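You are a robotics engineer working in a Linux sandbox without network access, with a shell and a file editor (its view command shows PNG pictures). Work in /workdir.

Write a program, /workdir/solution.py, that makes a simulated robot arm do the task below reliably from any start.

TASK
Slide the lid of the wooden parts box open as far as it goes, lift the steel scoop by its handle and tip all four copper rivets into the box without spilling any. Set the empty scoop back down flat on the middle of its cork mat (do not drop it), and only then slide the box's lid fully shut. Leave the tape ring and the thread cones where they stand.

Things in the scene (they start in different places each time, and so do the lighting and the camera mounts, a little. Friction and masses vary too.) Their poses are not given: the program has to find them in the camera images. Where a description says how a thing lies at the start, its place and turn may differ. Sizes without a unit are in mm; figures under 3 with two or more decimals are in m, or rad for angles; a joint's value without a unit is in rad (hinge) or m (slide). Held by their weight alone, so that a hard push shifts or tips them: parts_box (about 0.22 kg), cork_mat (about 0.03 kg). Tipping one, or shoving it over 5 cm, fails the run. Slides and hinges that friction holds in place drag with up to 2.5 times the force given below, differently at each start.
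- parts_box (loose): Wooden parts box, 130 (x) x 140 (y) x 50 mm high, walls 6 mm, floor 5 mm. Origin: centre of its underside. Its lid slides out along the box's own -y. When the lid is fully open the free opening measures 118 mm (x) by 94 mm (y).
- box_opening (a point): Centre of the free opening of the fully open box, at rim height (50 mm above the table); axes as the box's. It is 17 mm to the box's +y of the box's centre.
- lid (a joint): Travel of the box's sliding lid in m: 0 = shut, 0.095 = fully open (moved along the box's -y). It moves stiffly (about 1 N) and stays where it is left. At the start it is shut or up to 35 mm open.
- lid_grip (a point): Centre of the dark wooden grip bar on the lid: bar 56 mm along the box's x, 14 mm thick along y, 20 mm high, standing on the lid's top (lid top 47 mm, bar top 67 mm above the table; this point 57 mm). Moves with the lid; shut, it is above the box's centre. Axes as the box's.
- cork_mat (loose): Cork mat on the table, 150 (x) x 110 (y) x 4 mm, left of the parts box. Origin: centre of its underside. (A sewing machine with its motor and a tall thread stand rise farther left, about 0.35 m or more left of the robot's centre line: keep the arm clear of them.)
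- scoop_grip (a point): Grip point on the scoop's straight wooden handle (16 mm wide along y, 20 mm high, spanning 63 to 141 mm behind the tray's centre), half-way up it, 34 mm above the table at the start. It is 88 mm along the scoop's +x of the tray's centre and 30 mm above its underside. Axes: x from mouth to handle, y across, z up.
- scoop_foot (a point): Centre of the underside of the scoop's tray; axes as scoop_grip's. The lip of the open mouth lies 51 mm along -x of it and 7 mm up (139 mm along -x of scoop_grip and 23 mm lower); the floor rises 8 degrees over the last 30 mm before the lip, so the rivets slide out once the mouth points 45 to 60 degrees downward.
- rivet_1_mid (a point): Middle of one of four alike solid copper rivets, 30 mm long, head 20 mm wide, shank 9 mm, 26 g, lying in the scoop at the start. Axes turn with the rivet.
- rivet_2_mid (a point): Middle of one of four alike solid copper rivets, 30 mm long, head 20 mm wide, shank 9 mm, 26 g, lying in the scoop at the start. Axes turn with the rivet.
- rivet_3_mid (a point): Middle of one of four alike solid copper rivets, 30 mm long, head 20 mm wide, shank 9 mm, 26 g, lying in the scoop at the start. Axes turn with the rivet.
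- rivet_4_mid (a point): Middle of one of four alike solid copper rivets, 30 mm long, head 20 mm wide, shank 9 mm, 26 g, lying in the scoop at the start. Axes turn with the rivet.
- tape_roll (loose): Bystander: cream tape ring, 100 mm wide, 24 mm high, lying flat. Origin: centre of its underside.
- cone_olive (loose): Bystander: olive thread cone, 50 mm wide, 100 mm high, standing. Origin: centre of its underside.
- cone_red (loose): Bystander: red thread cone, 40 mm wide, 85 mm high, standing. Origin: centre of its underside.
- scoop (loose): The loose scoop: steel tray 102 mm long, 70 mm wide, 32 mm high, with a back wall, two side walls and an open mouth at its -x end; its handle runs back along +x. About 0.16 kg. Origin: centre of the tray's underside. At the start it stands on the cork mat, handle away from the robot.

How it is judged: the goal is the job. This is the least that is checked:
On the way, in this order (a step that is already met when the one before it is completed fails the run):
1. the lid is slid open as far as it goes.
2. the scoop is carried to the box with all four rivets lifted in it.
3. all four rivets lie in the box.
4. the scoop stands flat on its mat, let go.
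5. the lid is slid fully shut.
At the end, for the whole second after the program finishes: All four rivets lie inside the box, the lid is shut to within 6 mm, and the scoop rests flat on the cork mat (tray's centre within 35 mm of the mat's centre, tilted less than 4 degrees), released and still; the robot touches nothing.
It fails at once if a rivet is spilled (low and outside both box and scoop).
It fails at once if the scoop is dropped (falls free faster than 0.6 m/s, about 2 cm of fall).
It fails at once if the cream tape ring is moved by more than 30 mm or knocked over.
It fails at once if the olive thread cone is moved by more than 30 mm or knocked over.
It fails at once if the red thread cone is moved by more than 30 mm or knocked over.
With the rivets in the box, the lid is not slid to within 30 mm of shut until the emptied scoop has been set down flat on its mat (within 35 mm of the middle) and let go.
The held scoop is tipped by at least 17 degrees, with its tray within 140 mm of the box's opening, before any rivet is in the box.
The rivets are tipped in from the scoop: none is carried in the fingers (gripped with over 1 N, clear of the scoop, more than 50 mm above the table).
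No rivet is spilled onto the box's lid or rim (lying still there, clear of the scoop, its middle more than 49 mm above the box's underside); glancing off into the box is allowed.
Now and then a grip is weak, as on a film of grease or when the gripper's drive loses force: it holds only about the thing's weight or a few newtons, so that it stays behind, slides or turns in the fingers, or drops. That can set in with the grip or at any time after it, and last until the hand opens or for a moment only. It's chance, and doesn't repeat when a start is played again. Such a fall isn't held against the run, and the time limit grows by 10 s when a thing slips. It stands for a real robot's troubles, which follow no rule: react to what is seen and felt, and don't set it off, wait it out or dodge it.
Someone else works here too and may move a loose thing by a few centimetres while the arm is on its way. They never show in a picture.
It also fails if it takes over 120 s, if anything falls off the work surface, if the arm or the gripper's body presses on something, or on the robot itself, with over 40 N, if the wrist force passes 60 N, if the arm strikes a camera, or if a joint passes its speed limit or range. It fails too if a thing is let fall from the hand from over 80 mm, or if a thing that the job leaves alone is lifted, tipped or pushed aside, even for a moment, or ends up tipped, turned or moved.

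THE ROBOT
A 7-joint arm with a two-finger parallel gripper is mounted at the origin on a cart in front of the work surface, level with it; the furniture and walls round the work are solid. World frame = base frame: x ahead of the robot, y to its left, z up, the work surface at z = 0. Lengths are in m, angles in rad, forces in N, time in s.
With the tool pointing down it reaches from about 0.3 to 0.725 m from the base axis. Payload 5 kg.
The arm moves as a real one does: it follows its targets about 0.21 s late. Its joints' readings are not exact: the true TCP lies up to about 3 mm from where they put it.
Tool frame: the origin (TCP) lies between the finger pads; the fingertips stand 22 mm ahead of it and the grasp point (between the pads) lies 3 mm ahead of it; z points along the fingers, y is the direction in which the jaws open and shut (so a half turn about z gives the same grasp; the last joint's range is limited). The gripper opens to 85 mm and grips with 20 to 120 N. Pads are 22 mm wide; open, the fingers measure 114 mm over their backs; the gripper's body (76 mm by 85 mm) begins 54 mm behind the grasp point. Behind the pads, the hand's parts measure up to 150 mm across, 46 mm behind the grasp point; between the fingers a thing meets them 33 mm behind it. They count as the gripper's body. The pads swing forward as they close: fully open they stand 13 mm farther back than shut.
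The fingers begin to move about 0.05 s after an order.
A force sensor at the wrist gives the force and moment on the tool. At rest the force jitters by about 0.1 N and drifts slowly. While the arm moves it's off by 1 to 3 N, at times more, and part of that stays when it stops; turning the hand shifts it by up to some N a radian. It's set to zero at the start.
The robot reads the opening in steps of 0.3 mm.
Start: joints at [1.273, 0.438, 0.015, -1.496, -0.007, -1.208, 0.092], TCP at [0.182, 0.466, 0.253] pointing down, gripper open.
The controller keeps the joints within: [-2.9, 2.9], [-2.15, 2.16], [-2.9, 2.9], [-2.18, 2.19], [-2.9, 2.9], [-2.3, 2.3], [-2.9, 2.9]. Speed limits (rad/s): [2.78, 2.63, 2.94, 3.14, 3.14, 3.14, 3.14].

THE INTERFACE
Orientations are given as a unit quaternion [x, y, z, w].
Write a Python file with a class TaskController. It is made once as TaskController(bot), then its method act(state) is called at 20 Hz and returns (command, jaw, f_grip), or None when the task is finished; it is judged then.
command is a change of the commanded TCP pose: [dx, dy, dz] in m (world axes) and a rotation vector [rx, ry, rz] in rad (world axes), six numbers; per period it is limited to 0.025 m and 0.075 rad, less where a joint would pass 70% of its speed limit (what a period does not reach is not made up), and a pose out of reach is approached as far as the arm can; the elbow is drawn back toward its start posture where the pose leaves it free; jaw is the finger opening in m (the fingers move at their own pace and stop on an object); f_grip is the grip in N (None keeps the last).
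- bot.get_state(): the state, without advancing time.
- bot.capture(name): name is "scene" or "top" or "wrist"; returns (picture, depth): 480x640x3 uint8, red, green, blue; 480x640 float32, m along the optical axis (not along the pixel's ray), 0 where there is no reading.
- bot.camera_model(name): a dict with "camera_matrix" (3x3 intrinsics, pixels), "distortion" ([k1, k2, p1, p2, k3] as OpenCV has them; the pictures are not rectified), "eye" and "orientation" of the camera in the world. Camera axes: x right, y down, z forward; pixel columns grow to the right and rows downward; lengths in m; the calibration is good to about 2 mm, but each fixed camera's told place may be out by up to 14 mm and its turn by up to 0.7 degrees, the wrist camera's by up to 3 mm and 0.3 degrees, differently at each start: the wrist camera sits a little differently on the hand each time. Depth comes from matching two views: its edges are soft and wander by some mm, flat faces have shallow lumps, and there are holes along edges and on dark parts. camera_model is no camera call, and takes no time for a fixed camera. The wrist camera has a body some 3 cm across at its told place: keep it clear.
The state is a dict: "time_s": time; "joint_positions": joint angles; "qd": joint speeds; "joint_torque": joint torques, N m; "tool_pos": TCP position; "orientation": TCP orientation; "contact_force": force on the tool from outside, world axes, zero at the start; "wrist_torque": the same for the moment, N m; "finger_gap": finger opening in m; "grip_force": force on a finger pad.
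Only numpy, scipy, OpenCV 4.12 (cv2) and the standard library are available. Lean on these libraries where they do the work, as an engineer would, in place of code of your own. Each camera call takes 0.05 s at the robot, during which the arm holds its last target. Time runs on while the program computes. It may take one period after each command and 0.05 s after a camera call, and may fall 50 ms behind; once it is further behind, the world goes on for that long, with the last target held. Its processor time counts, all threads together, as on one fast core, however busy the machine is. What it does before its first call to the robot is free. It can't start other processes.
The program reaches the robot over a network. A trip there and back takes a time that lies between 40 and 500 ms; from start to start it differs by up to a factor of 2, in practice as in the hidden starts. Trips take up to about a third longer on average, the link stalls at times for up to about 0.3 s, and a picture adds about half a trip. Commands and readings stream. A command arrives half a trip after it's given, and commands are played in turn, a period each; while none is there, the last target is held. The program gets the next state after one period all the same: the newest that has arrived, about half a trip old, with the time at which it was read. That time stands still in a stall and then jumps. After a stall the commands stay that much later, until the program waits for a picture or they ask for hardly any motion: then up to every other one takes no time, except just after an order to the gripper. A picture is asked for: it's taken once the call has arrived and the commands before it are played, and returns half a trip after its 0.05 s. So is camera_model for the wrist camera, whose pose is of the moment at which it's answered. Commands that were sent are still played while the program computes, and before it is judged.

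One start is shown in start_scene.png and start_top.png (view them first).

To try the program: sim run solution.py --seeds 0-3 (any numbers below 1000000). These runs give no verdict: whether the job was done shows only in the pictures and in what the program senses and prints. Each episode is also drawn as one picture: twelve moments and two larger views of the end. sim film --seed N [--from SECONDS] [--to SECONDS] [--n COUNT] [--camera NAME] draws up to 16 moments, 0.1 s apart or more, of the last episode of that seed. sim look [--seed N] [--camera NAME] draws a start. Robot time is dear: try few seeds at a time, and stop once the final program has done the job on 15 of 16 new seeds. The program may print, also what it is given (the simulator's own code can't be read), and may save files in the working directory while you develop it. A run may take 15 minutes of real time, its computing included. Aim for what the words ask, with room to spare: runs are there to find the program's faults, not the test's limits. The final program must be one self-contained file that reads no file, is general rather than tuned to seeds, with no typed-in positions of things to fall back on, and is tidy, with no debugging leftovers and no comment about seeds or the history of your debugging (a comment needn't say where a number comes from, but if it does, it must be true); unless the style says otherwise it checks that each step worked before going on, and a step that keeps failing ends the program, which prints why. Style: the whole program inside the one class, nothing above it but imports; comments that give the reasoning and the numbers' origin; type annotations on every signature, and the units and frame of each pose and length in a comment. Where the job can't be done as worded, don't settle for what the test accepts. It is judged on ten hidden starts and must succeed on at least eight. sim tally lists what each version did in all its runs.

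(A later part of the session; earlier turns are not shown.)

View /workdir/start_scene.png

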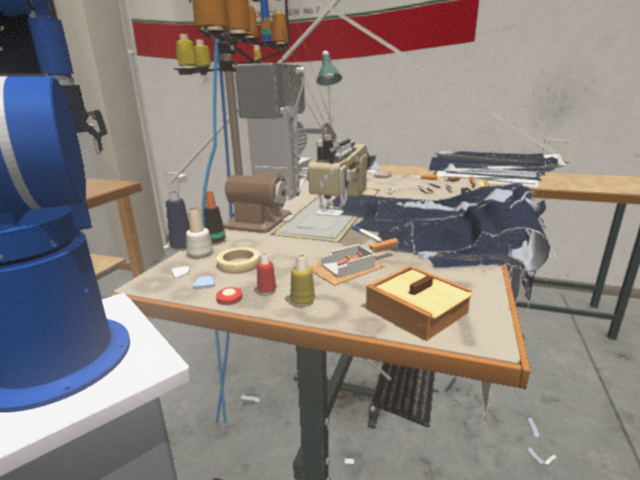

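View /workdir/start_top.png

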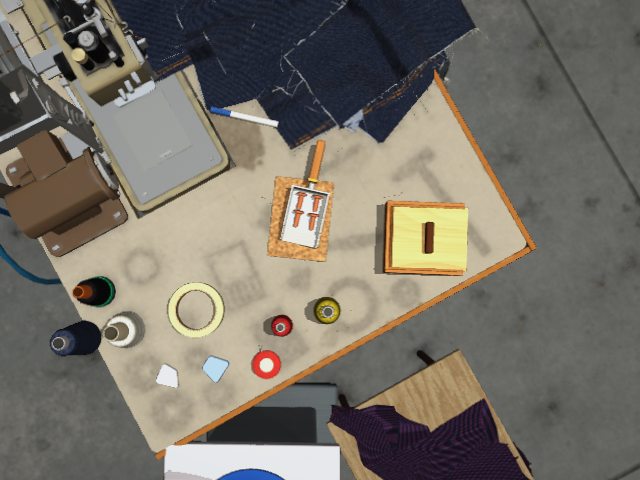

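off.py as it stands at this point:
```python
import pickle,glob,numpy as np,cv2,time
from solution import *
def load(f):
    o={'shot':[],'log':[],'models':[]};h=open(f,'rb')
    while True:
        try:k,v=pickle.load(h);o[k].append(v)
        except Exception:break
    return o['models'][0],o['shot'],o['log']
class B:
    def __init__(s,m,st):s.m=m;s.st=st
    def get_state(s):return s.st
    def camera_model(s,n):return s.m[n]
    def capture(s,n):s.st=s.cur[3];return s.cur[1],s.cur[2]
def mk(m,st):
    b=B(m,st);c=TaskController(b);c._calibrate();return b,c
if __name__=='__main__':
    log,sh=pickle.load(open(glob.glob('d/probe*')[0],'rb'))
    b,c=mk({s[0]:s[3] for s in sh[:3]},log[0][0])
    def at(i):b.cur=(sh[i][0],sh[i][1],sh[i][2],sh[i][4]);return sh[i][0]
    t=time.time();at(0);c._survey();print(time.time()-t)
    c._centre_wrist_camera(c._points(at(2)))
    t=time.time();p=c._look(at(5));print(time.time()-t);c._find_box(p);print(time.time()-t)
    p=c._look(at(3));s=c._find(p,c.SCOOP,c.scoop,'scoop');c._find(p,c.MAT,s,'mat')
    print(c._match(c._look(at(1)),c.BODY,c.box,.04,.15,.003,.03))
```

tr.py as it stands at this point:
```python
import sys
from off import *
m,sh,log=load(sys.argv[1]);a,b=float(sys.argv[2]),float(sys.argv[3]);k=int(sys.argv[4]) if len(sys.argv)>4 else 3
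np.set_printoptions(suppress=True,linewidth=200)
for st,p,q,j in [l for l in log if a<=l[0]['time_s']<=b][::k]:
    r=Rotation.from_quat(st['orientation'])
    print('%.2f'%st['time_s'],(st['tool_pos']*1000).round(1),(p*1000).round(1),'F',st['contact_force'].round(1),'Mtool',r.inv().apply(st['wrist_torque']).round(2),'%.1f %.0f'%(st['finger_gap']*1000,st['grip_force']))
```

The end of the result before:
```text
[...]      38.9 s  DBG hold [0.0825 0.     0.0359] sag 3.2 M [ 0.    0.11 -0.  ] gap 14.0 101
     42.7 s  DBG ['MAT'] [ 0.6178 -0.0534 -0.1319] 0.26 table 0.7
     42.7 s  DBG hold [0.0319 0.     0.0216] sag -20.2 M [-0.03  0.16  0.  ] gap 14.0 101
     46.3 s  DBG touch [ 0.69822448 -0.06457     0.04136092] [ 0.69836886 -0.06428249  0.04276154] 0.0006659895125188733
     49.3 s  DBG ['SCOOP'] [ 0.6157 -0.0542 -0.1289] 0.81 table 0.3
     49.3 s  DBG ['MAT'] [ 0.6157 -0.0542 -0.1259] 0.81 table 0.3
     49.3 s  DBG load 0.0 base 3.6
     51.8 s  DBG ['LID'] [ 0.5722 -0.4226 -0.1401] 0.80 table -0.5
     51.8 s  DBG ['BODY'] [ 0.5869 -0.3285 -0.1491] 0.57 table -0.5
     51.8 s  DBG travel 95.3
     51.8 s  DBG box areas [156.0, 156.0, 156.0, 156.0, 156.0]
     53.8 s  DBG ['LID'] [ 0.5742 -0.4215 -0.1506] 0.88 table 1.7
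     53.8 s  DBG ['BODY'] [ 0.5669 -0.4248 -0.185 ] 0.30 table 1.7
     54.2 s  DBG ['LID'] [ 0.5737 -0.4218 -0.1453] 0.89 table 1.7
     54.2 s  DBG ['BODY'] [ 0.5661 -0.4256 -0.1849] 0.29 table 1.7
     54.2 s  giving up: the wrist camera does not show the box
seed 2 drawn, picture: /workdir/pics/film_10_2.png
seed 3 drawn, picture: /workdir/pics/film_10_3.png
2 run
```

```bash
cd /workdir; cat > shots.py <<'E'
import sys
from off import *
m,sh,log=load(sys.argv[1]);ts=[float(a) for a in sys.argv[2:]]
I=[min(sh,key=lambda s:abs(s[3]['time_s']-t))[1][...,::-1] for t in ts]
while len(I)%3:I.append(I[0]*0)
cv2.imwrite('m.png',np.vstack([np.hstack(I[i:i+3]) for i in range(0,len(I),3)]))
E
python3 shots.py d/r_1799225552404.pk 14.2 36.3 42.5 50.2 63.7 65.8; python3 tr.py d/r_1799225552404.pk 3.5 8 5;  python3 tr.py d/r_1799225552404.pk 9.8 13.5 3; python3 tr.py d/r_1799225552404.pk 20.5 25.5 4;python3 tr.py d/r_1799225552404.pk 36 59 6
```

View /workdir/m.png

View /workdir/pics/film_10_2.png

```text
3.51 [397.7  99.2 255.3] [421.8  40.9 235.3] F [-0.7 -1.2  0.5] Mtool [-0.02  0.    0.02] 85.0 0
3.77 [402.5  88.4 250.3] [445.1 -21.9 216.7] F [-1.8  0.5  0.2] Mtool [0.05 0.01 0.02] 85.0 0
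4.03 [416.8  47.7 238.6] [470.9 -91.7 196. ] F [-0.5 -0.8 -0.6] Mtool [0.04 0.01 0.02] 85.0 0
4.28 [439.  -11.2 221.3] [ 494.1 -154.6  177.4] F [-0.9 -0.3  0.7] Mtool [0.02 0.01 0.01] 85.0 0
4.53 [465.1 -82.1 200.5] [ 510.2 -198.1  164.5] F [-2.9 -0.9  0.5] Mtool [0.   0.01 0.01] 85.0 0
4.78 [ 488.9 -144.1  181.8] [ 516.  -213.7  159.9] F [-0.5 -1.2 -0.5] Mtool [-0.02  0.02  0.02] 85.0 0
5.03 [ 508.2 -191.6  166.6] [ 516.  -213.7  159.9] F [-2.2 -1.3 -1. ] Mtool [-0.02  0.01  0.02] 85.0 0
5.27 [ 514.7 -210.4  160.8] [ 516.  -213.7  159.9] F [-1.6 -1.3 -0. ] Mtool [-0.02  0.01  0.02] 85.0 0
5.52 [ 516.3 -212.   159.2] [ 516.  -213.7  159.9] F [-2.3 -0.8  0.3] Mtool [0.01 0.   0.03] 85.0 0
5.78 [ 517.2 -213.2  159.4] [ 516.  -213.7  159.9] F [-1.8 -1.   0.4] Mtool [-0.01  0.02  0.02] 85.0 0
6.02 [ 515.3 -213.   160.7] [ 516.  -213.7  159.9] F [-1.9 -0.8  0.1] Mtool [0.01 0.01 0.02] 85.0 0
6.28 [ 515.6 -213.1  160.4] [ 516.  -213.7  159.9] F [-1.7 -0.9  0. ] Mtool [0.01 0.   0.01] 85.0 0
6.53 [ 516.  -213.3  160.4] [ 516.  -213.7  159.9] F [-1.6 -1.   0. ] Mtool [ 0.01 -0.    0.02] 85.0 0
6.78 [ 516.1 -213.4  160.4] [ 516.  -213.7  159.9] F [-1.7 -1.1 -0.1] Mtool [ 0.01 -0.    0.04] 85.0 0
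7.03 [ 516.1 -213.4  160.4] [ 516.  -213.7  159.9] F [-1.7 -0.9 -0. ] Mtool [ 0.   -0.    0.02] 85.0 0
7.28 [ 516.1 -213.4  160.4] [ 516.  -213.7  159.9] F [-1.9 -1.   0.1] Mtool [0.01 0.01 0.03] 85.0 0
7.53 [ 516.  -213.7  159.9] [ 516.4 -213.8  159.1] F [-1.7 -0.8  0.1] Mtool [0.   0.01 0.02] 85.0 0
10.02 [ 557.  -222.    86.3] [ 555.9 -225.    85.7] F [-2.1 -1.   0.1] Mtool [0.   0.   0.03] 85.0 0
10.18 [ 557.  -222.    86.3] [ 555.5 -230.1   85. ] F [-2.  -0.9  0. ] Mtool [0.   0.01 0.03] 85.0 0
10.32 [ 557.  -222.1   86.3] [ 555.2 -235.1   84.2] F [-1.9 -0.9 -0.1] Mtool [0.01 0.01 0.03] 85.0 0
10.47 [ 556.7 -223.5   86.2] [ 554.3 -240.3   83.5] F [-2.  -0.9 -0.2] Mtool [0.02 0.01 0.02] 76.2 0
10.62 [ 555.8 -227.4   85.9] [ 553.5 -245.5   82.8] F [-1.6 -0.8 -0.4] Mtool [0.01 0.01 0.02] 61.9 0
10.77 [ 554.7 -232.2   85.6] [ 552.6 -250.7   82.1] F [-1.6 -0.8 -0.2] Mtool [ 0.   -0.01  0.02] 49.9 0
10.91 [ 555.7 -237.5   84.7] [ 551.8 -255.9   81.5] F [-1.7 -1.2  0.2] Mtool [0.02 0.   0.03] 38.2 0
11.05 [ 554.9 -242.    83.2] [ 550.9 -261.    80.8] F [-1.9 -0.7  0.3] Mtool [ 0.   -0.01  0.02] 25.5 0
11.22 [ 553.6 -247.7   82.6] [ 550.1 -266.2   80.1] F [-1.5  0.4  5.4] Mtool [0.28 0.   0.01] 13.8 7
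11.38 [ 553.  -253.    82.5] [ 549.2 -271.4   79.4] F [-2.9  0.7 12.1] Mtool [ 0.4  -0.24  0.02] 13.8 8
11.49 [ 552.4 -257.3   82.4] [ 548.3 -276.6   78.7] F [-3.8  1.1 14.7] Mtool [ 0.41 -0.43  0.01] 13.8 8
11.68 [ 551.5 -263.7   81.6] [ 548.1 -278.3   78.5] F [-3.3  1.1 15. ] Mtool [ 0.4  -0.27  0.02] 13.8 8
11.80 [ 550.8 -268.1   81.1] [ 548.1 -278.3   78.5] F [-2.9  1.4 16.6] Mtool [ 0.41 -0.24  0.02] 13.8 9
11.97 [ 550.  -273.9   80.4] [ 548.1 -278.3   78.5] F [-2.5  1.6 17.2] Mtool [ 0.41 -0.2   0.02] 13.8 9
12.09 [ 549.4 -277.6   80. ] [ 548.1 -278.3   78.5] F [-2.4  1.  16.7] Mtool [ 0.38 -0.12  0.01] 13.8 9
12.22 [ 549.2 -279.1   79.8] [ 548.1 -278.3   78.5] F [-2.   0.9 18.2] Mtool [ 0.38 -0.11  0.  ] 13.8 9
12.43 [ 549.2 -279.3   79.7] [ 548.1 -278.3   78.5] F [-3.3  1.4 19.1] Mtool [ 0.37 -0.35  0.03] 13.8 10
12.57 [ 549.3 -279.    79.3] [ 548.1 -278.3   78.5] F [-1.5 -0.9 -0.1] Mtool [0.02 0.   0.03] 29.6 0
12.72 [ 549.4 -279.1   79.2] [ 547.8 -277.9   79.1] F [-1.6 -1.1  0.1] Mtool [0.01 0.01 0.01] 52.0 0
12.83 [ 549.5 -279.1   79.1] [ 544.5 -273.3   87.8] F [-1.8 -0.9  0.1] Mtool [0.02 0.01 0.02] 67.6 0
13.02 [ 549.5 -279.    78.9] [ 539.3 -266.1  100.9] F [-1.7 -1.1  0. ] Mtool [0.   0.01 0.02] 85.0 0
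13.15 [ 548.3 -278.3   78. ] [ 536.  -261.4  109.5] F [-1.6 -1.2  0.2] Mtool [0.   0.01 0.02] 85.0 0
13.29 [ 545.3 -276.9   76.9] [ 535.7 -261.1  110.2] F [-1.4 -0.5 -0.4] Mtool [0.   0.02 0.02] 85.0 0
13.47 [ 540.3 -272.    89.3] [ 535.7 -261.1  110.2] F [-1.6 -1.3 -0.2] Mtool [-0.01  0.01  0.02] 85.0 0
20.54 [ 543.9 -242.4  103.2] [ 560.6 -196.2   85.4] F [-2.  -1.2 -0.6] Mtool [-0.02  0.01  0.02] 14.3 0
20.73 [ 553.4 -215.1   92.3] [ 560.6 -196.2   85.4] F [-1.7 -0.2 -0.1] Mtool [0.04 0.01 0.03] 6.0 0
20.95 [ 559.7 -197.7   86.1] [ 560.6 -196.2   85.4] F [-1.6 -0.7 -0.1] Mtool [0.04 0.02 0.01] 6.0 0
21.15 [ 560.4 -197.2   85.8] [ 560.6 -196.2   84.1] F [-1.9 -0.8 -0.1] Mtool [0.   0.01 0.03] 6.0 0
21.33 [ 560.4 -197.2   85.7] [ 560.6 -196.2   74.9] F [-1.9 -0.7  0.1] Mtool [0.01 0.   0.03] 6.0 0
21.56 [ 560.8 -196.8   85.5] [ 560.6 -196.2   63.5] F [-1.9 -0.8  0. ] Mtool [0.02 0.   0.02] 6.0 0
21.76 [ 561.  -195.8   80.6] [ 560.6 -196.2   58.4] F [-1.8 -1.2  0.2] Mtool [0.01 0.   0.02] 6.0 0
21.92 [ 560.8 -196.1   73.5] [ 560.6 -196.2   58.4] F [-1.4 -1.5  0.6] Mtool [ 0.01 -0.    0.02] 6.0 0
22.15 [ 560.2 -195.7   61.5] [ 560.6 -196.2   58.4] F [-2.  -0.9  0.7] Mtool [0.01 0.01 0.02] 6.0 0
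22.30 [ 560.5 -195.3   58.6] [ 560.3 -198.1   57.7] F [-1.7 -0.8  0.1] Mtool [0.01 0.01 0.02] 6.0 0
22.53 [ 561.1 -195.4   58.5] [ 559.9 -200.7   56.8] F [-1.8 -1.   0. ] Mtool [0.02 0.01 0.02] 6.0 0
22.75 [ 560.7 -196.3   58.7] [ 559.5 -203.3   55.8] F [-1.9 -0.9  0.1] Mtool [0.02 0.01 0.03] 6.0 0
22.95 [ 560.2 -196.7   57. ] [ 559.  -205.9   54.9] F [-1.7 -0.6 -0.1] Mtool [0.03 0.   0.02] 12.5 0
23.13 [ 558.7 -199.9   55.8] [ 558.6 -208.4   54. ] F [-2.1 -0.9  0.5] Mtool [0.02 0.01 0.03] 18.7 0
23.35 [ 556.9 -204.1   54.6] [ 558.2 -211.    53. ] F [-1.6  0.6  0.3] Mtool [ 0.13 -0.    0.02] 27.3 0
23.54 [ 557.7 -207.4   54.4] [ 557.8 -213.6   52.1] F [-1.8 -1.  -0.9] Mtool [0.04 0.01 0.02] 33.8 2
23.75 [ 557.6 -210.3   53.7] [ 557.4 -215.5   51.4] F [-1.6 -0.8 -1. ] Mtool [0.06 0.02 0.03] 41.9 2
23.92 [ 557.3 -212.9   53.1] [ 557.4 -215.5   51.4] F [-2.  -1.4 -0.8] Mtool [0.03 0.01 0.03] 47.3 2
24.14 [ 557.5 -214.4   52. ] [ 557.4 -215.5   51.4] F [-1.6 -0.6 -0.7] Mtool [ 0.02 -0.02  0.03] 55.4 2
24.33 [ 557.4 -215.5   51.4] [ 557.4 -215.5   51.4] F [-1.8 -1.2 -1.1] Mtool [0.03 0.   0.02] 62.7 2
24.56 [ 557.5 -215.6   51.4] [ 557.4 -215.5   51.4] F [-1.6 -1.  -1.9] Mtool [ 0.13 -0.    0.02] 69.2 20
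24.75 [ 557.5 -215.6   51.4] [ 557.4 -215.5   51.4] F [-1.7 -1.  -2. ] Mtool [ 0.12 -0.01  0.02] 69.2 20
24.93 [ 557.5 -215.6   51.4] [ 557.4 -215.5   58.8] F [-1.6 -0.9 -2. ] Mtool [0.13 0.   0.02] 68.9 10
25.06 [ 557.5 -215.6   51.4] [ 557.4 -215.5   84.5] F [-1.6 -1.1  0.2] Mtool [-0.    0.    0.02] 50.2 0
25.33 [ 557.7 -215.7   51.6] [ 557.4 -215.5  107. ] F [-1.9 -1.2 -0.2] Mtool [0.   0.01 0.01] 45.0 0
36.32 [584.4  37.3  60.6] [584.2  36.7  62.3] F [-1.4 -0.7 -2.4] Mtool [0.   0.16 0.02] 14.3 98
36.66 [584.7  36.5  61. ] [584.1  36.7  82.4] F [-1.6 -1.3 -2.6] Mtool [0.   0.15 0.02] 14.3 98
36.94 [583.1  36.6  64.4] [583.9  36.7  96.3] F [-1.6 -0.7 -3.1] Mtool [0.   0.16 0.02] 14.3 98
37.25 [584.5  36.9  86.9] [586.9  34.7  96.3] F [-1.3 -0.9 -2.7] Mtool [-0.01  0.14  0.04] 14.3 98
37.53 [584.3  35.9  96. ] [594.3  28.8  96.3] F [-1.6 -1.  -2.5] Mtool [-0.    0.14  0.03] 14.3 98
37.87 [589.   33.6  98.9] [602.7  19.   96.3] F [-1.2 -1.4 -1.9] Mtool [0.01 0.15 0.02] 14.3 98
38.12 [593.1  30.1  99.1] [608.5   5.   96.3] F [-1.1 -1.  -2.6] Mtool [0.01 0.12 0.02] 14.3 98
38.46 [601.1  21.5  97.6] [609.9 -13.2  96.3] F [-0.6 -1.1 -3.1] Mtool [-0.01  0.13  0.02] 14.3 98
38.73 [607.2   9.7  97.5] [607.8 -33.6  96.3] F [-1.5 -0.6 -2.8] Mtool [0.01 0.14 0.01] 14.3 98
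39.02 [610.6  -6.6  97.2] [604.4 -52.3  96.3] F [-0.4 -0.9 -2.1] Mtool [0.   0.14 0.01] 14.3 98
39.34 [611.8 -27.6  95.9] [601.9 -64.4  96.3] F [ 0.2 -0.7 -2.1] Mtool [-0.01  0.13  0.  ] 14.3 98
39.67 [606.9 -48.6  93.2] [601.4 -66.9  96.3] F [ 0.3 -0.9 -2.9] Mtool [-0.02  0.12  0.  ] 14.3 98
39.97 [604.2 -62.3  93.6] [601.4 -66.9  96.3] F [-0.2 -0.  -2.4] Mtool [-0.01  0.11 -0.02] 14.3 98
40.26 [602.2 -65.5  95.5] [601.4 -66.9  96.3] F [ 0.4  0.3 -2.4] Mtool [-0.    0.16 -0.  ] 14.3 98
40.54 [598.6 -68.   95.7] [601.4 -66.9  96.3] F [-0.5  0.1 -2.9] Mtool [ 0.02  0.13 -0.  ] 14.3 98
40.86 [601.5 -67.1  98.8] [601.4 -66.9  96.3] F [ 0.2 -0.1 -2.5] Mtool [0.01 0.13 0.01] 14.3 98
41.15 [601.3 -67.   97.4] [601.4 -66.9  96.3] F [-0.1  0.1 -2.7] Mtool [-0.03  0.14 -0.02] 14.3 98
41.47 [601.2 -66.9  96.4] [601.4 -66.9  96.4] F [ 0.1  0.1 -2.6] Mtool [0.02 0.15 0.  ] 14.3 98
42.84 [601.4 -66.8  96.3] [601.2 -67.6  99.3] F [ 0.   0.  -2.3] Mtool [0.   0.14 0.  ] 14.3 98
43.13 [601.1 -66.5  96.4] [600.6 -69.5 106.2] F [-0.1 -0.4 -2. ] Mtool [-0.03  0.11 -0.02] 14.3 98
43.45 [599.2 -70.2  96.9] [599.5 -73.4 116.4] F [-0.1  0.6 -2.9] Mtool [0.01 0.03 0.01] 14.3 98
43.73 [604.2 -70.9 109.4] [597.7 -79.9 128.9] F [ 0.2  0.5 -1.8] Mtool [-0.03  0.03 -0.01] 14.3 98
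44.06 [601.5 -75.9 119.6] [595.  -89.2 142. ] F [-0.   0.2 -2.4] Mtool [ 0.   -0.08 -0.01] 14.3 98
44.36 [597.7 -78.1 126.6] [ 591.6 -101.2  154.4] F [ 0.   0.4 -2.3] Mtool [ 0.03 -0.13  0.03] 14.3 98
44.65 [592.5 -85.2 137.8] [ 587.7 -115.   164.7] F [-0.6  0.1 -2.3] Mtool [ 0.01 -0.3   0.02] 14.3 104
44.96 [591.1 -98.4 156.1] [ 583.7 -129.1  172.3] F [-0.4 -0.9 -1.9] Mtool [-0.   -0.44  0.01] 14.3 104
45.22 [ 587.7 -109.9  164.8] [ 580.1 -141.9  177.2] F [-1.2 -0.5 -1.5] Mtool [ 0.   -0.55  0.01] 14.3 104
45.49 [ 584.2 -122.9  172.7] [ 577.2 -151.9  179.8] F [-0.7 -0.5 -2.5] Mtool [ 0.02 -0.63  0.01] 14.3 104
45.83 [ 580.9 -138.   175.7] [ 575.5 -158.1  181. ] F [-0.7 -0.2 -1.7] Mtool [ 0.01 -0.75  0.03] 14.3 104
46.13 [ 578.  -149.3  179. ] [ 575.  -159.7  181.3] F [-0.4 -0.5 -1.7] Mtool [ 0.01 -0.79  0.01] 14.3 104
46.46 [ 575.9 -157.   180.6] [ 575.  -159.7  181.3] F [ 0.1 -1.  -1.9] Mtool [ 0.01 -0.83  0.01] 14.3 104
46.74 [ 575.1 -159.4  181.1] [ 575.  -159.7  181.3] F [-0.4 -0.4 -2.3] Mtool [-0.   -0.84  0.01] 14.3 104
47.06 [ 575.3 -159.4  181.7] [ 575.1 -159.5  181.2] F [ 0.  -0.3 -2. ] Mtool [ 0.01 -0.84  0.02] 14.3 104
47.36 [ 575.3 -159.5  181.7] [ 577.4 -151.3  179.7] F [-0.1 -0.6 -2.3] Mtool [ 0.01 -0.85  0.03] 14.3 104
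47.65 [ 575.5 -159.4  181. ] [ 582.6 -133.   173.8] F [-0.6 -0.9 -2. ] Mtool [ 0.   -0.86  0.04] 14.3 104
47.96 [ 578.8 -147.2  178.4] [ 589.1 -110.1  161.2] F [-0.1 -1.  -2. ] Mtool [ 0.02 -0.79  0.02] 14.3 104
48.23 [ 584.  -128.9  172.6] [595.  -89.4 141.9] F [-0.6 -1.  -1.9] Mtool [ 0.01 -0.69  0.  ] 14.3 104
48.54 [ 590.2 -105.7  158.8] [598.9 -75.6 120.6] F [ 0.  -0.5 -1.6] Mtool [-0.01 -0.51  0.01] 14.3 104
48.86 [595.7 -85.5 138.9] [600.8 -68.9 103.6] F [-0.2  0.1 -2. ] Mtool [ 0.01 -0.3  -0.  ] 14.3 104
49.15 [601.1 -73.  125.8] [601.4 -66.9  96.1] F [ 0.4  0.3 -1. ] Mtool [ 0.01 -0.1   0.01] 14.3 104
49.42 [598.7 -66.  108.7] [601.4 -66.9  95.9] F [ 0.8  0.  -1.6] Mtool [ 0.04  0.02 -0.  ] 14.3 104
49.73 [601.  -65.9  98.1] [601.4 -66.9  95.9] F [ 0.4  0.4 -1.8] Mtool [0.01 0.07 0.01] 14.3 104
50.50 [601.4 -67.   95.9] [603.3 -59.4  95.9] F [ 0.1  0.2 -1.4] Mtool [ 0.01  0.06 -0.01] 14.3 104
50.80 [601.7 -66.8  96.2] [607.8 -40.6  95.9] F [-0.   0.3 -1.4] Mtool [ 0.01  0.06 -0.01] 14.3 104
51.11 [605.  -58.1  95.9] [611.2 -18.7  95.8] F [ 0.   0.2 -2.3] Mtool [0.02 0.06 0.  ] 14.3 104
51.44 [612.7 -36.2  96. ] [608.8  -0.6  95.8] F [ 0.  -0.6 -1. ] Mtool [0.   0.07 0.01] 14.3 104
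51.75 [614.6 -14.3  95.7] [598.9  11.5  95.7] F [-0.4  0.1 -1.2] Mtool [0.02 0.09 0.02] 14.3 104
52.02 [611.1   0.9  95.9] [586.   18.7  95.7] F [-0.4 -0.6 -1.4] Mtool [0.03 0.07 0.02] 14.3 104
52.35 [599.3  12.7  94.5] [577.7  22.1  95.7] F [-1.1 -1.4 -2.2] Mtool [0.01 0.09 0.02] 14.3 104
52.63 [586.4  18.7  91.4] [577.1  22.3  87.4] F [-1.8 -1.  -1.4] Mtool [0.02 0.09 0.02] 14.3 104
52.94 [578.5  20.6  93.2] [577.1  22.3  59.9] F [-1.5 -1.3 -1.5] Mtool [0.   0.08 0.01] 14.3 104
53.23 [579.8  24.2  87.2] [577.1  22.3  51.7] F [-1.8 -0.6 -0.6] Mtool [0.03 0.1  0.03] 14.3 104
53.54 [576.6  21.9  57.1] [577.1  22.3  51.7] F [-1.9 -1.1 -2.5] Mtool [-0.    0.09  0.03] 14.3 104
53.84 [576.7  22.1  50.8] [577.1  22.3  51.7] F [-1.4 -0.7 -1.4] Mtool [0.   0.09 0.02] 14.3 104
54.15 [575.7  22.1  48.6] [577.1  22.3  51.7] F [-1.9 -1.  -1.4] Mtool [-0.01  0.09  0.02] 14.3 104
54.97 [577.2  22.2  51.7] [577.1  22.3  50.5] F [-1.7 -1.  -1.5] Mtool [0.01 0.11 0.02] 14.3 104
55.27 [577.2  22.   51.6] [577.1  22.3  48.7] F [-1.7 -1.  -1.3] Mtool [0.   0.11 0.03] 14.3 104
55.60 [577.1  22.4  49.8] [577.1  22.3  46.9] F [-1.4 -1.  -1.7] Mtool [0.01 0.09 0.03] 14.3 104
55.86 [577.2  22.2  48.6] [577.1  22.3  45.1] F [-1.6 -0.9 -1. ] Mtool [0.01 0.1  0.02] 14.3 104
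56.21 [577.3  22.3  47. ] [577.1  22.3  43.3] F [-1.6 -0.8 -1.4] Mtool [-0.    0.1   0.03] 14.3 104
56.48 [577.5  22.2  46.2] [577.1  22.3  41.7] F [-1.6 -0.7 -1.7] Mtool [-0.    0.1   0.03] 14.3 104
56.79 [577.8  22.3  44.9] [577.1  22.3  41.1] F [-1.6 -1.1 -1.5] Mtool [0.01 0.09 0.01] 14.3 104
57.11 [578.1  22.4  43.8] [577.1  22.3  40.5] F [-1.4 -0.9 -1.5] Mtool [0.01 0.09 0.02] 14.3 104
57.41 [577.4  22.3  41.7] [577.1  22.3  39.9] F [-1.4 -1.  -1.5] Mtool [0.01 0.09 0.02] 14.3 104
57.70 [577.1  22.3  40.5] [577.1  22.3  39.3] F [-1.6 -0.8 -1.5] Mtool [0.   0.09 0.02] 14.3 104
58.00 [577.1  22.2  39.8] [577.1  22.3  39. ] F [-1.3 -0.6  0.8] Mtool [-0.02 -0.02  0.05] 14.3 104
58.29 [577.2  22.2  39.3] [577.1  22.3  39. ] F [-0.7 -0.4  3.4] Mtool [-0.04 -0.15  0.05] 14.3 104
58.58 [576.6  22.2  38.6] [577.1  22.3  42.5] F [-1.6 -0.8  0.2] Mtool [0.   0.02 0.03] 47.6 0
58.91 [577.   22.3  38.2] [577.1  22.3  80.6] F [-1.7 -0.8 -0. ] Mtool [0.01 0.01 0.02] 85.0 0
```

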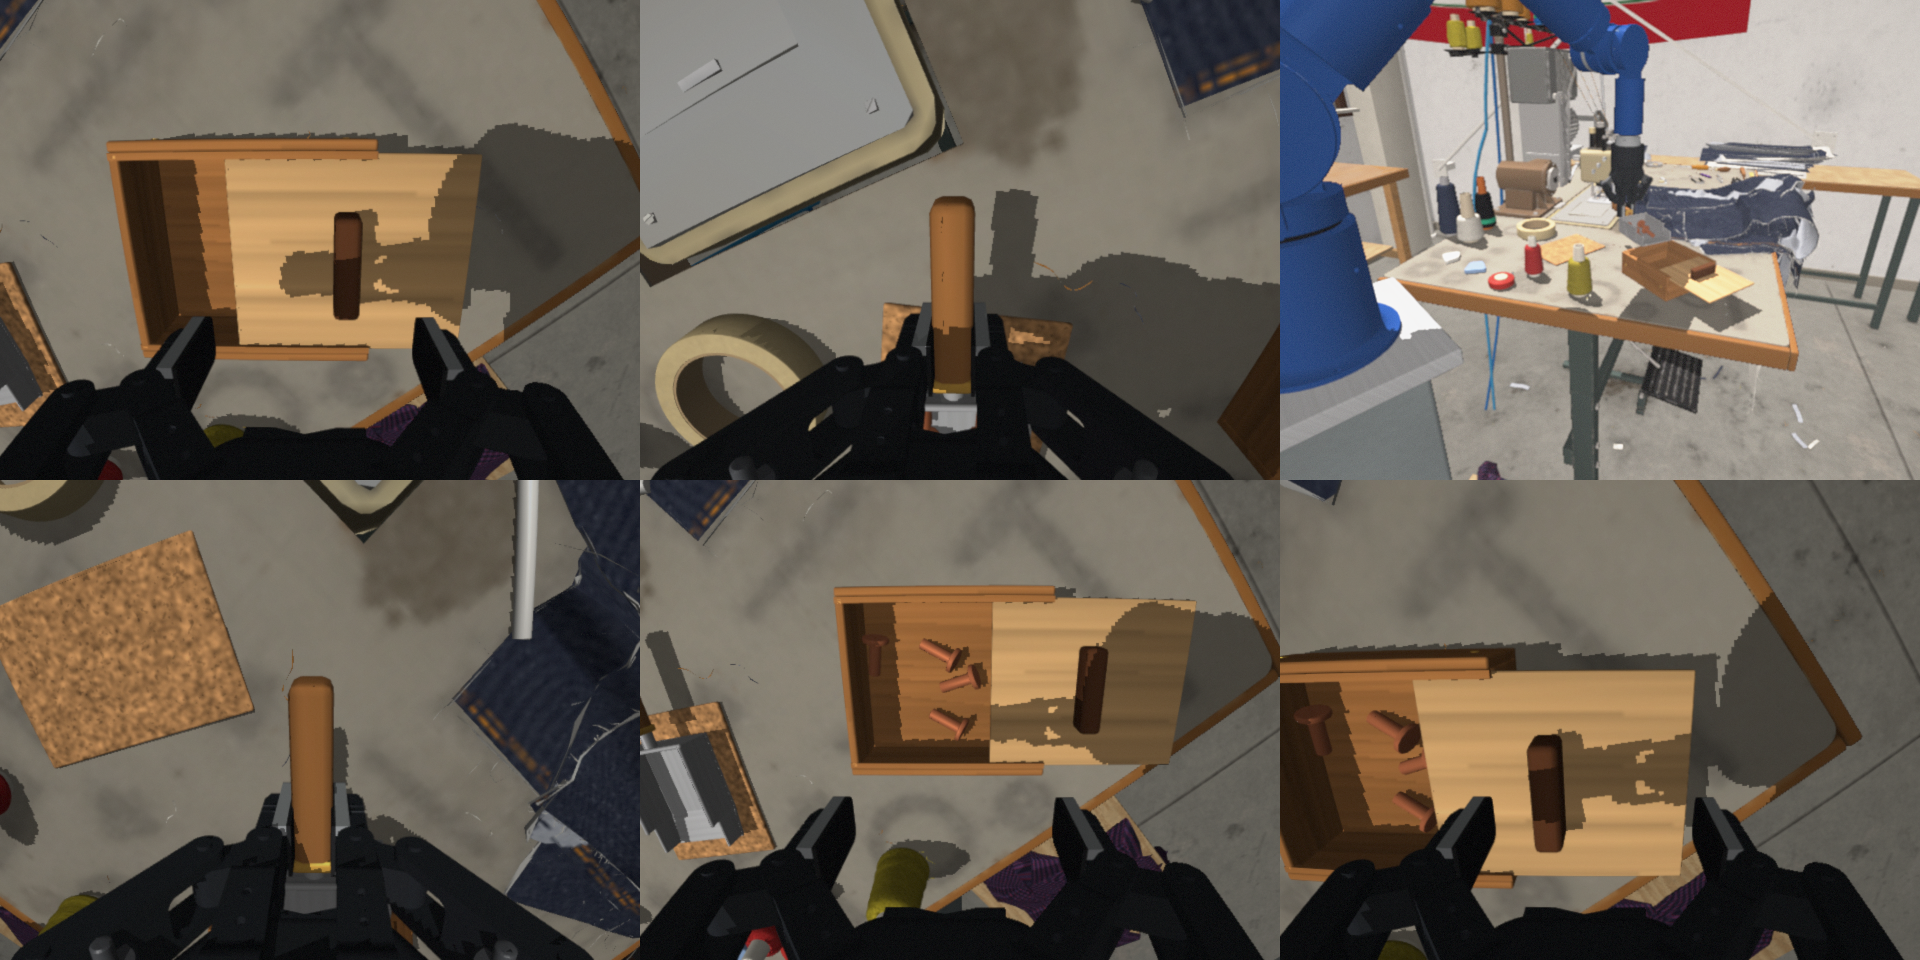

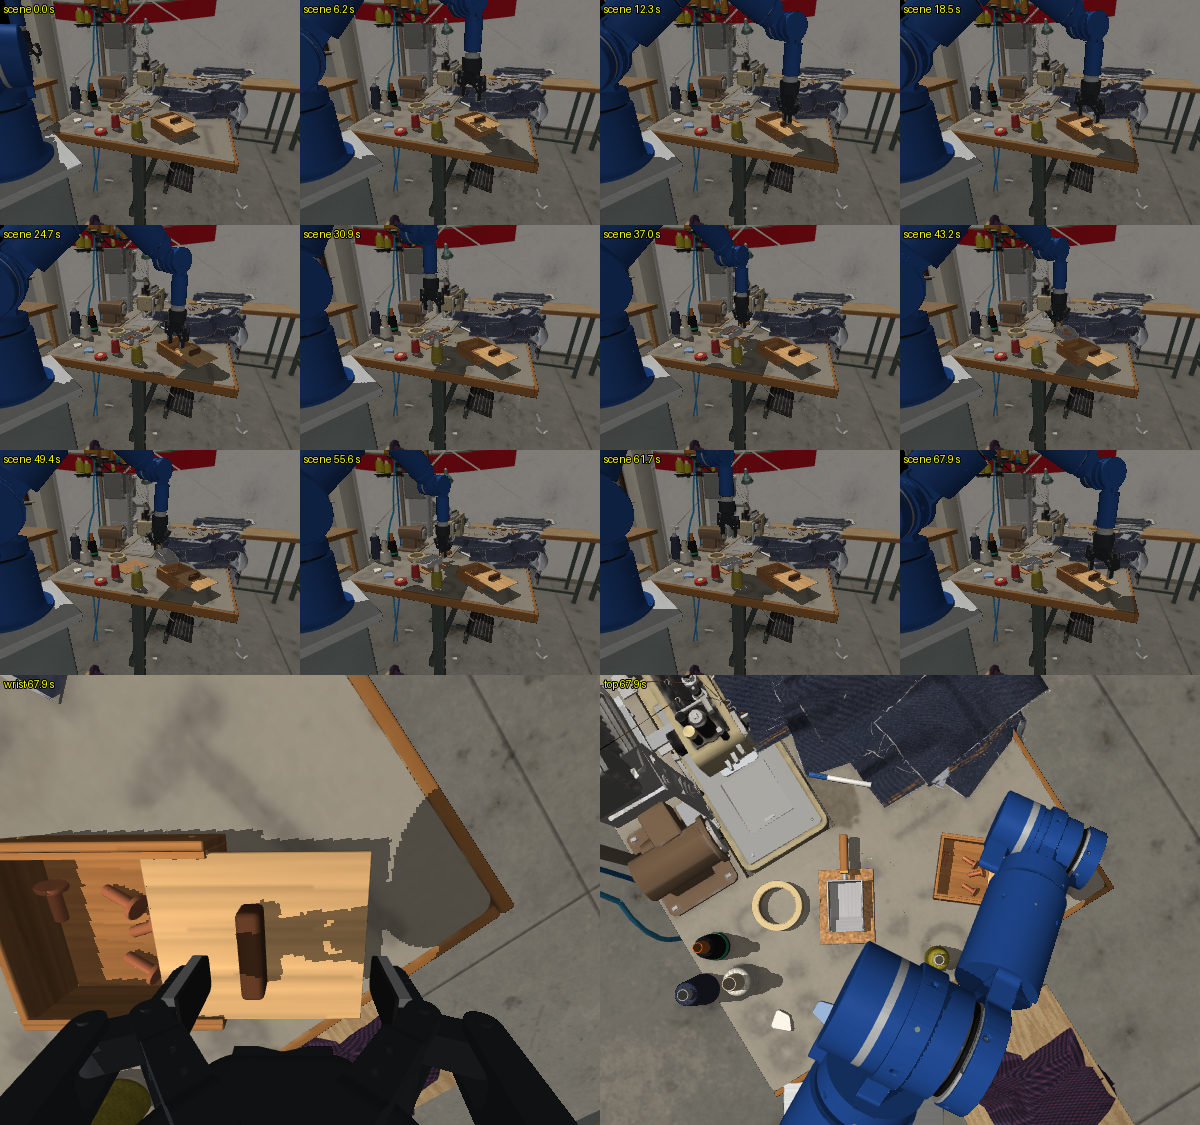

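```bash
cd /workdir; rm pics/look_*; for s in $(seq 10 39); do sim look --seed $s --camera top >/dev/null; done; python3 -c "
import cv2,numpy as np,glob
I=[cv2.imread(f)[70:400,170:550] for f in sorted(glob.glob('pics/look_*'),key=lambda f:int(f[10:-4]))]
print(len(I))
cv2.imwrite('m.png',cv2.resize(np.vstack([np.hstack(I[i:i+6]) for i in range(0,30,6)]),None,fx=.85,fy=.85,interpolation=cv2.INTER_AREA))"; sim tally
```

View /workdir/m.png

```text
30
version 1, probe.py: 1 runs, on seeds 2; peak wrist force 1 N, highest fall 0 mm, largest shift of a thing to be left alone 0 mm
version 2, dev.py: 2 runs, on seeds 2-3; peak wrist force 59 N, highest fall 633 mm, largest shift of a thing to be left alone 0 mm
version 3, dev.py: 1 runs, on seeds 2; peak wrist force 60 N, highest fall 0 mm, largest shift of a thing to be left alone 0 mm
version 4, dev.py: 1 runs, on seeds 2; peak wrist force 22 N, highest fall 0 mm, largest shift of a thing to be left alone 0 mm
version 5, dev.py: 2 runs, on seeds 2-3; peak wrist force 60 N, highest fall 0 mm, largest shift of a thing to be left alone 0 mm
version 6, dev.py: 1 runs, on seeds 3; peak wrist force 43 N, highest fall 1 mm, largest shift of a thing to be left alone 0 mm
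version 7, dev.py: 2 runs, on seeds 2-3; peak wrist force 23 N, highest fall 21 mm, largest shift of a thing to be left alone 0 mm
The program as it stands hasn't run.
```

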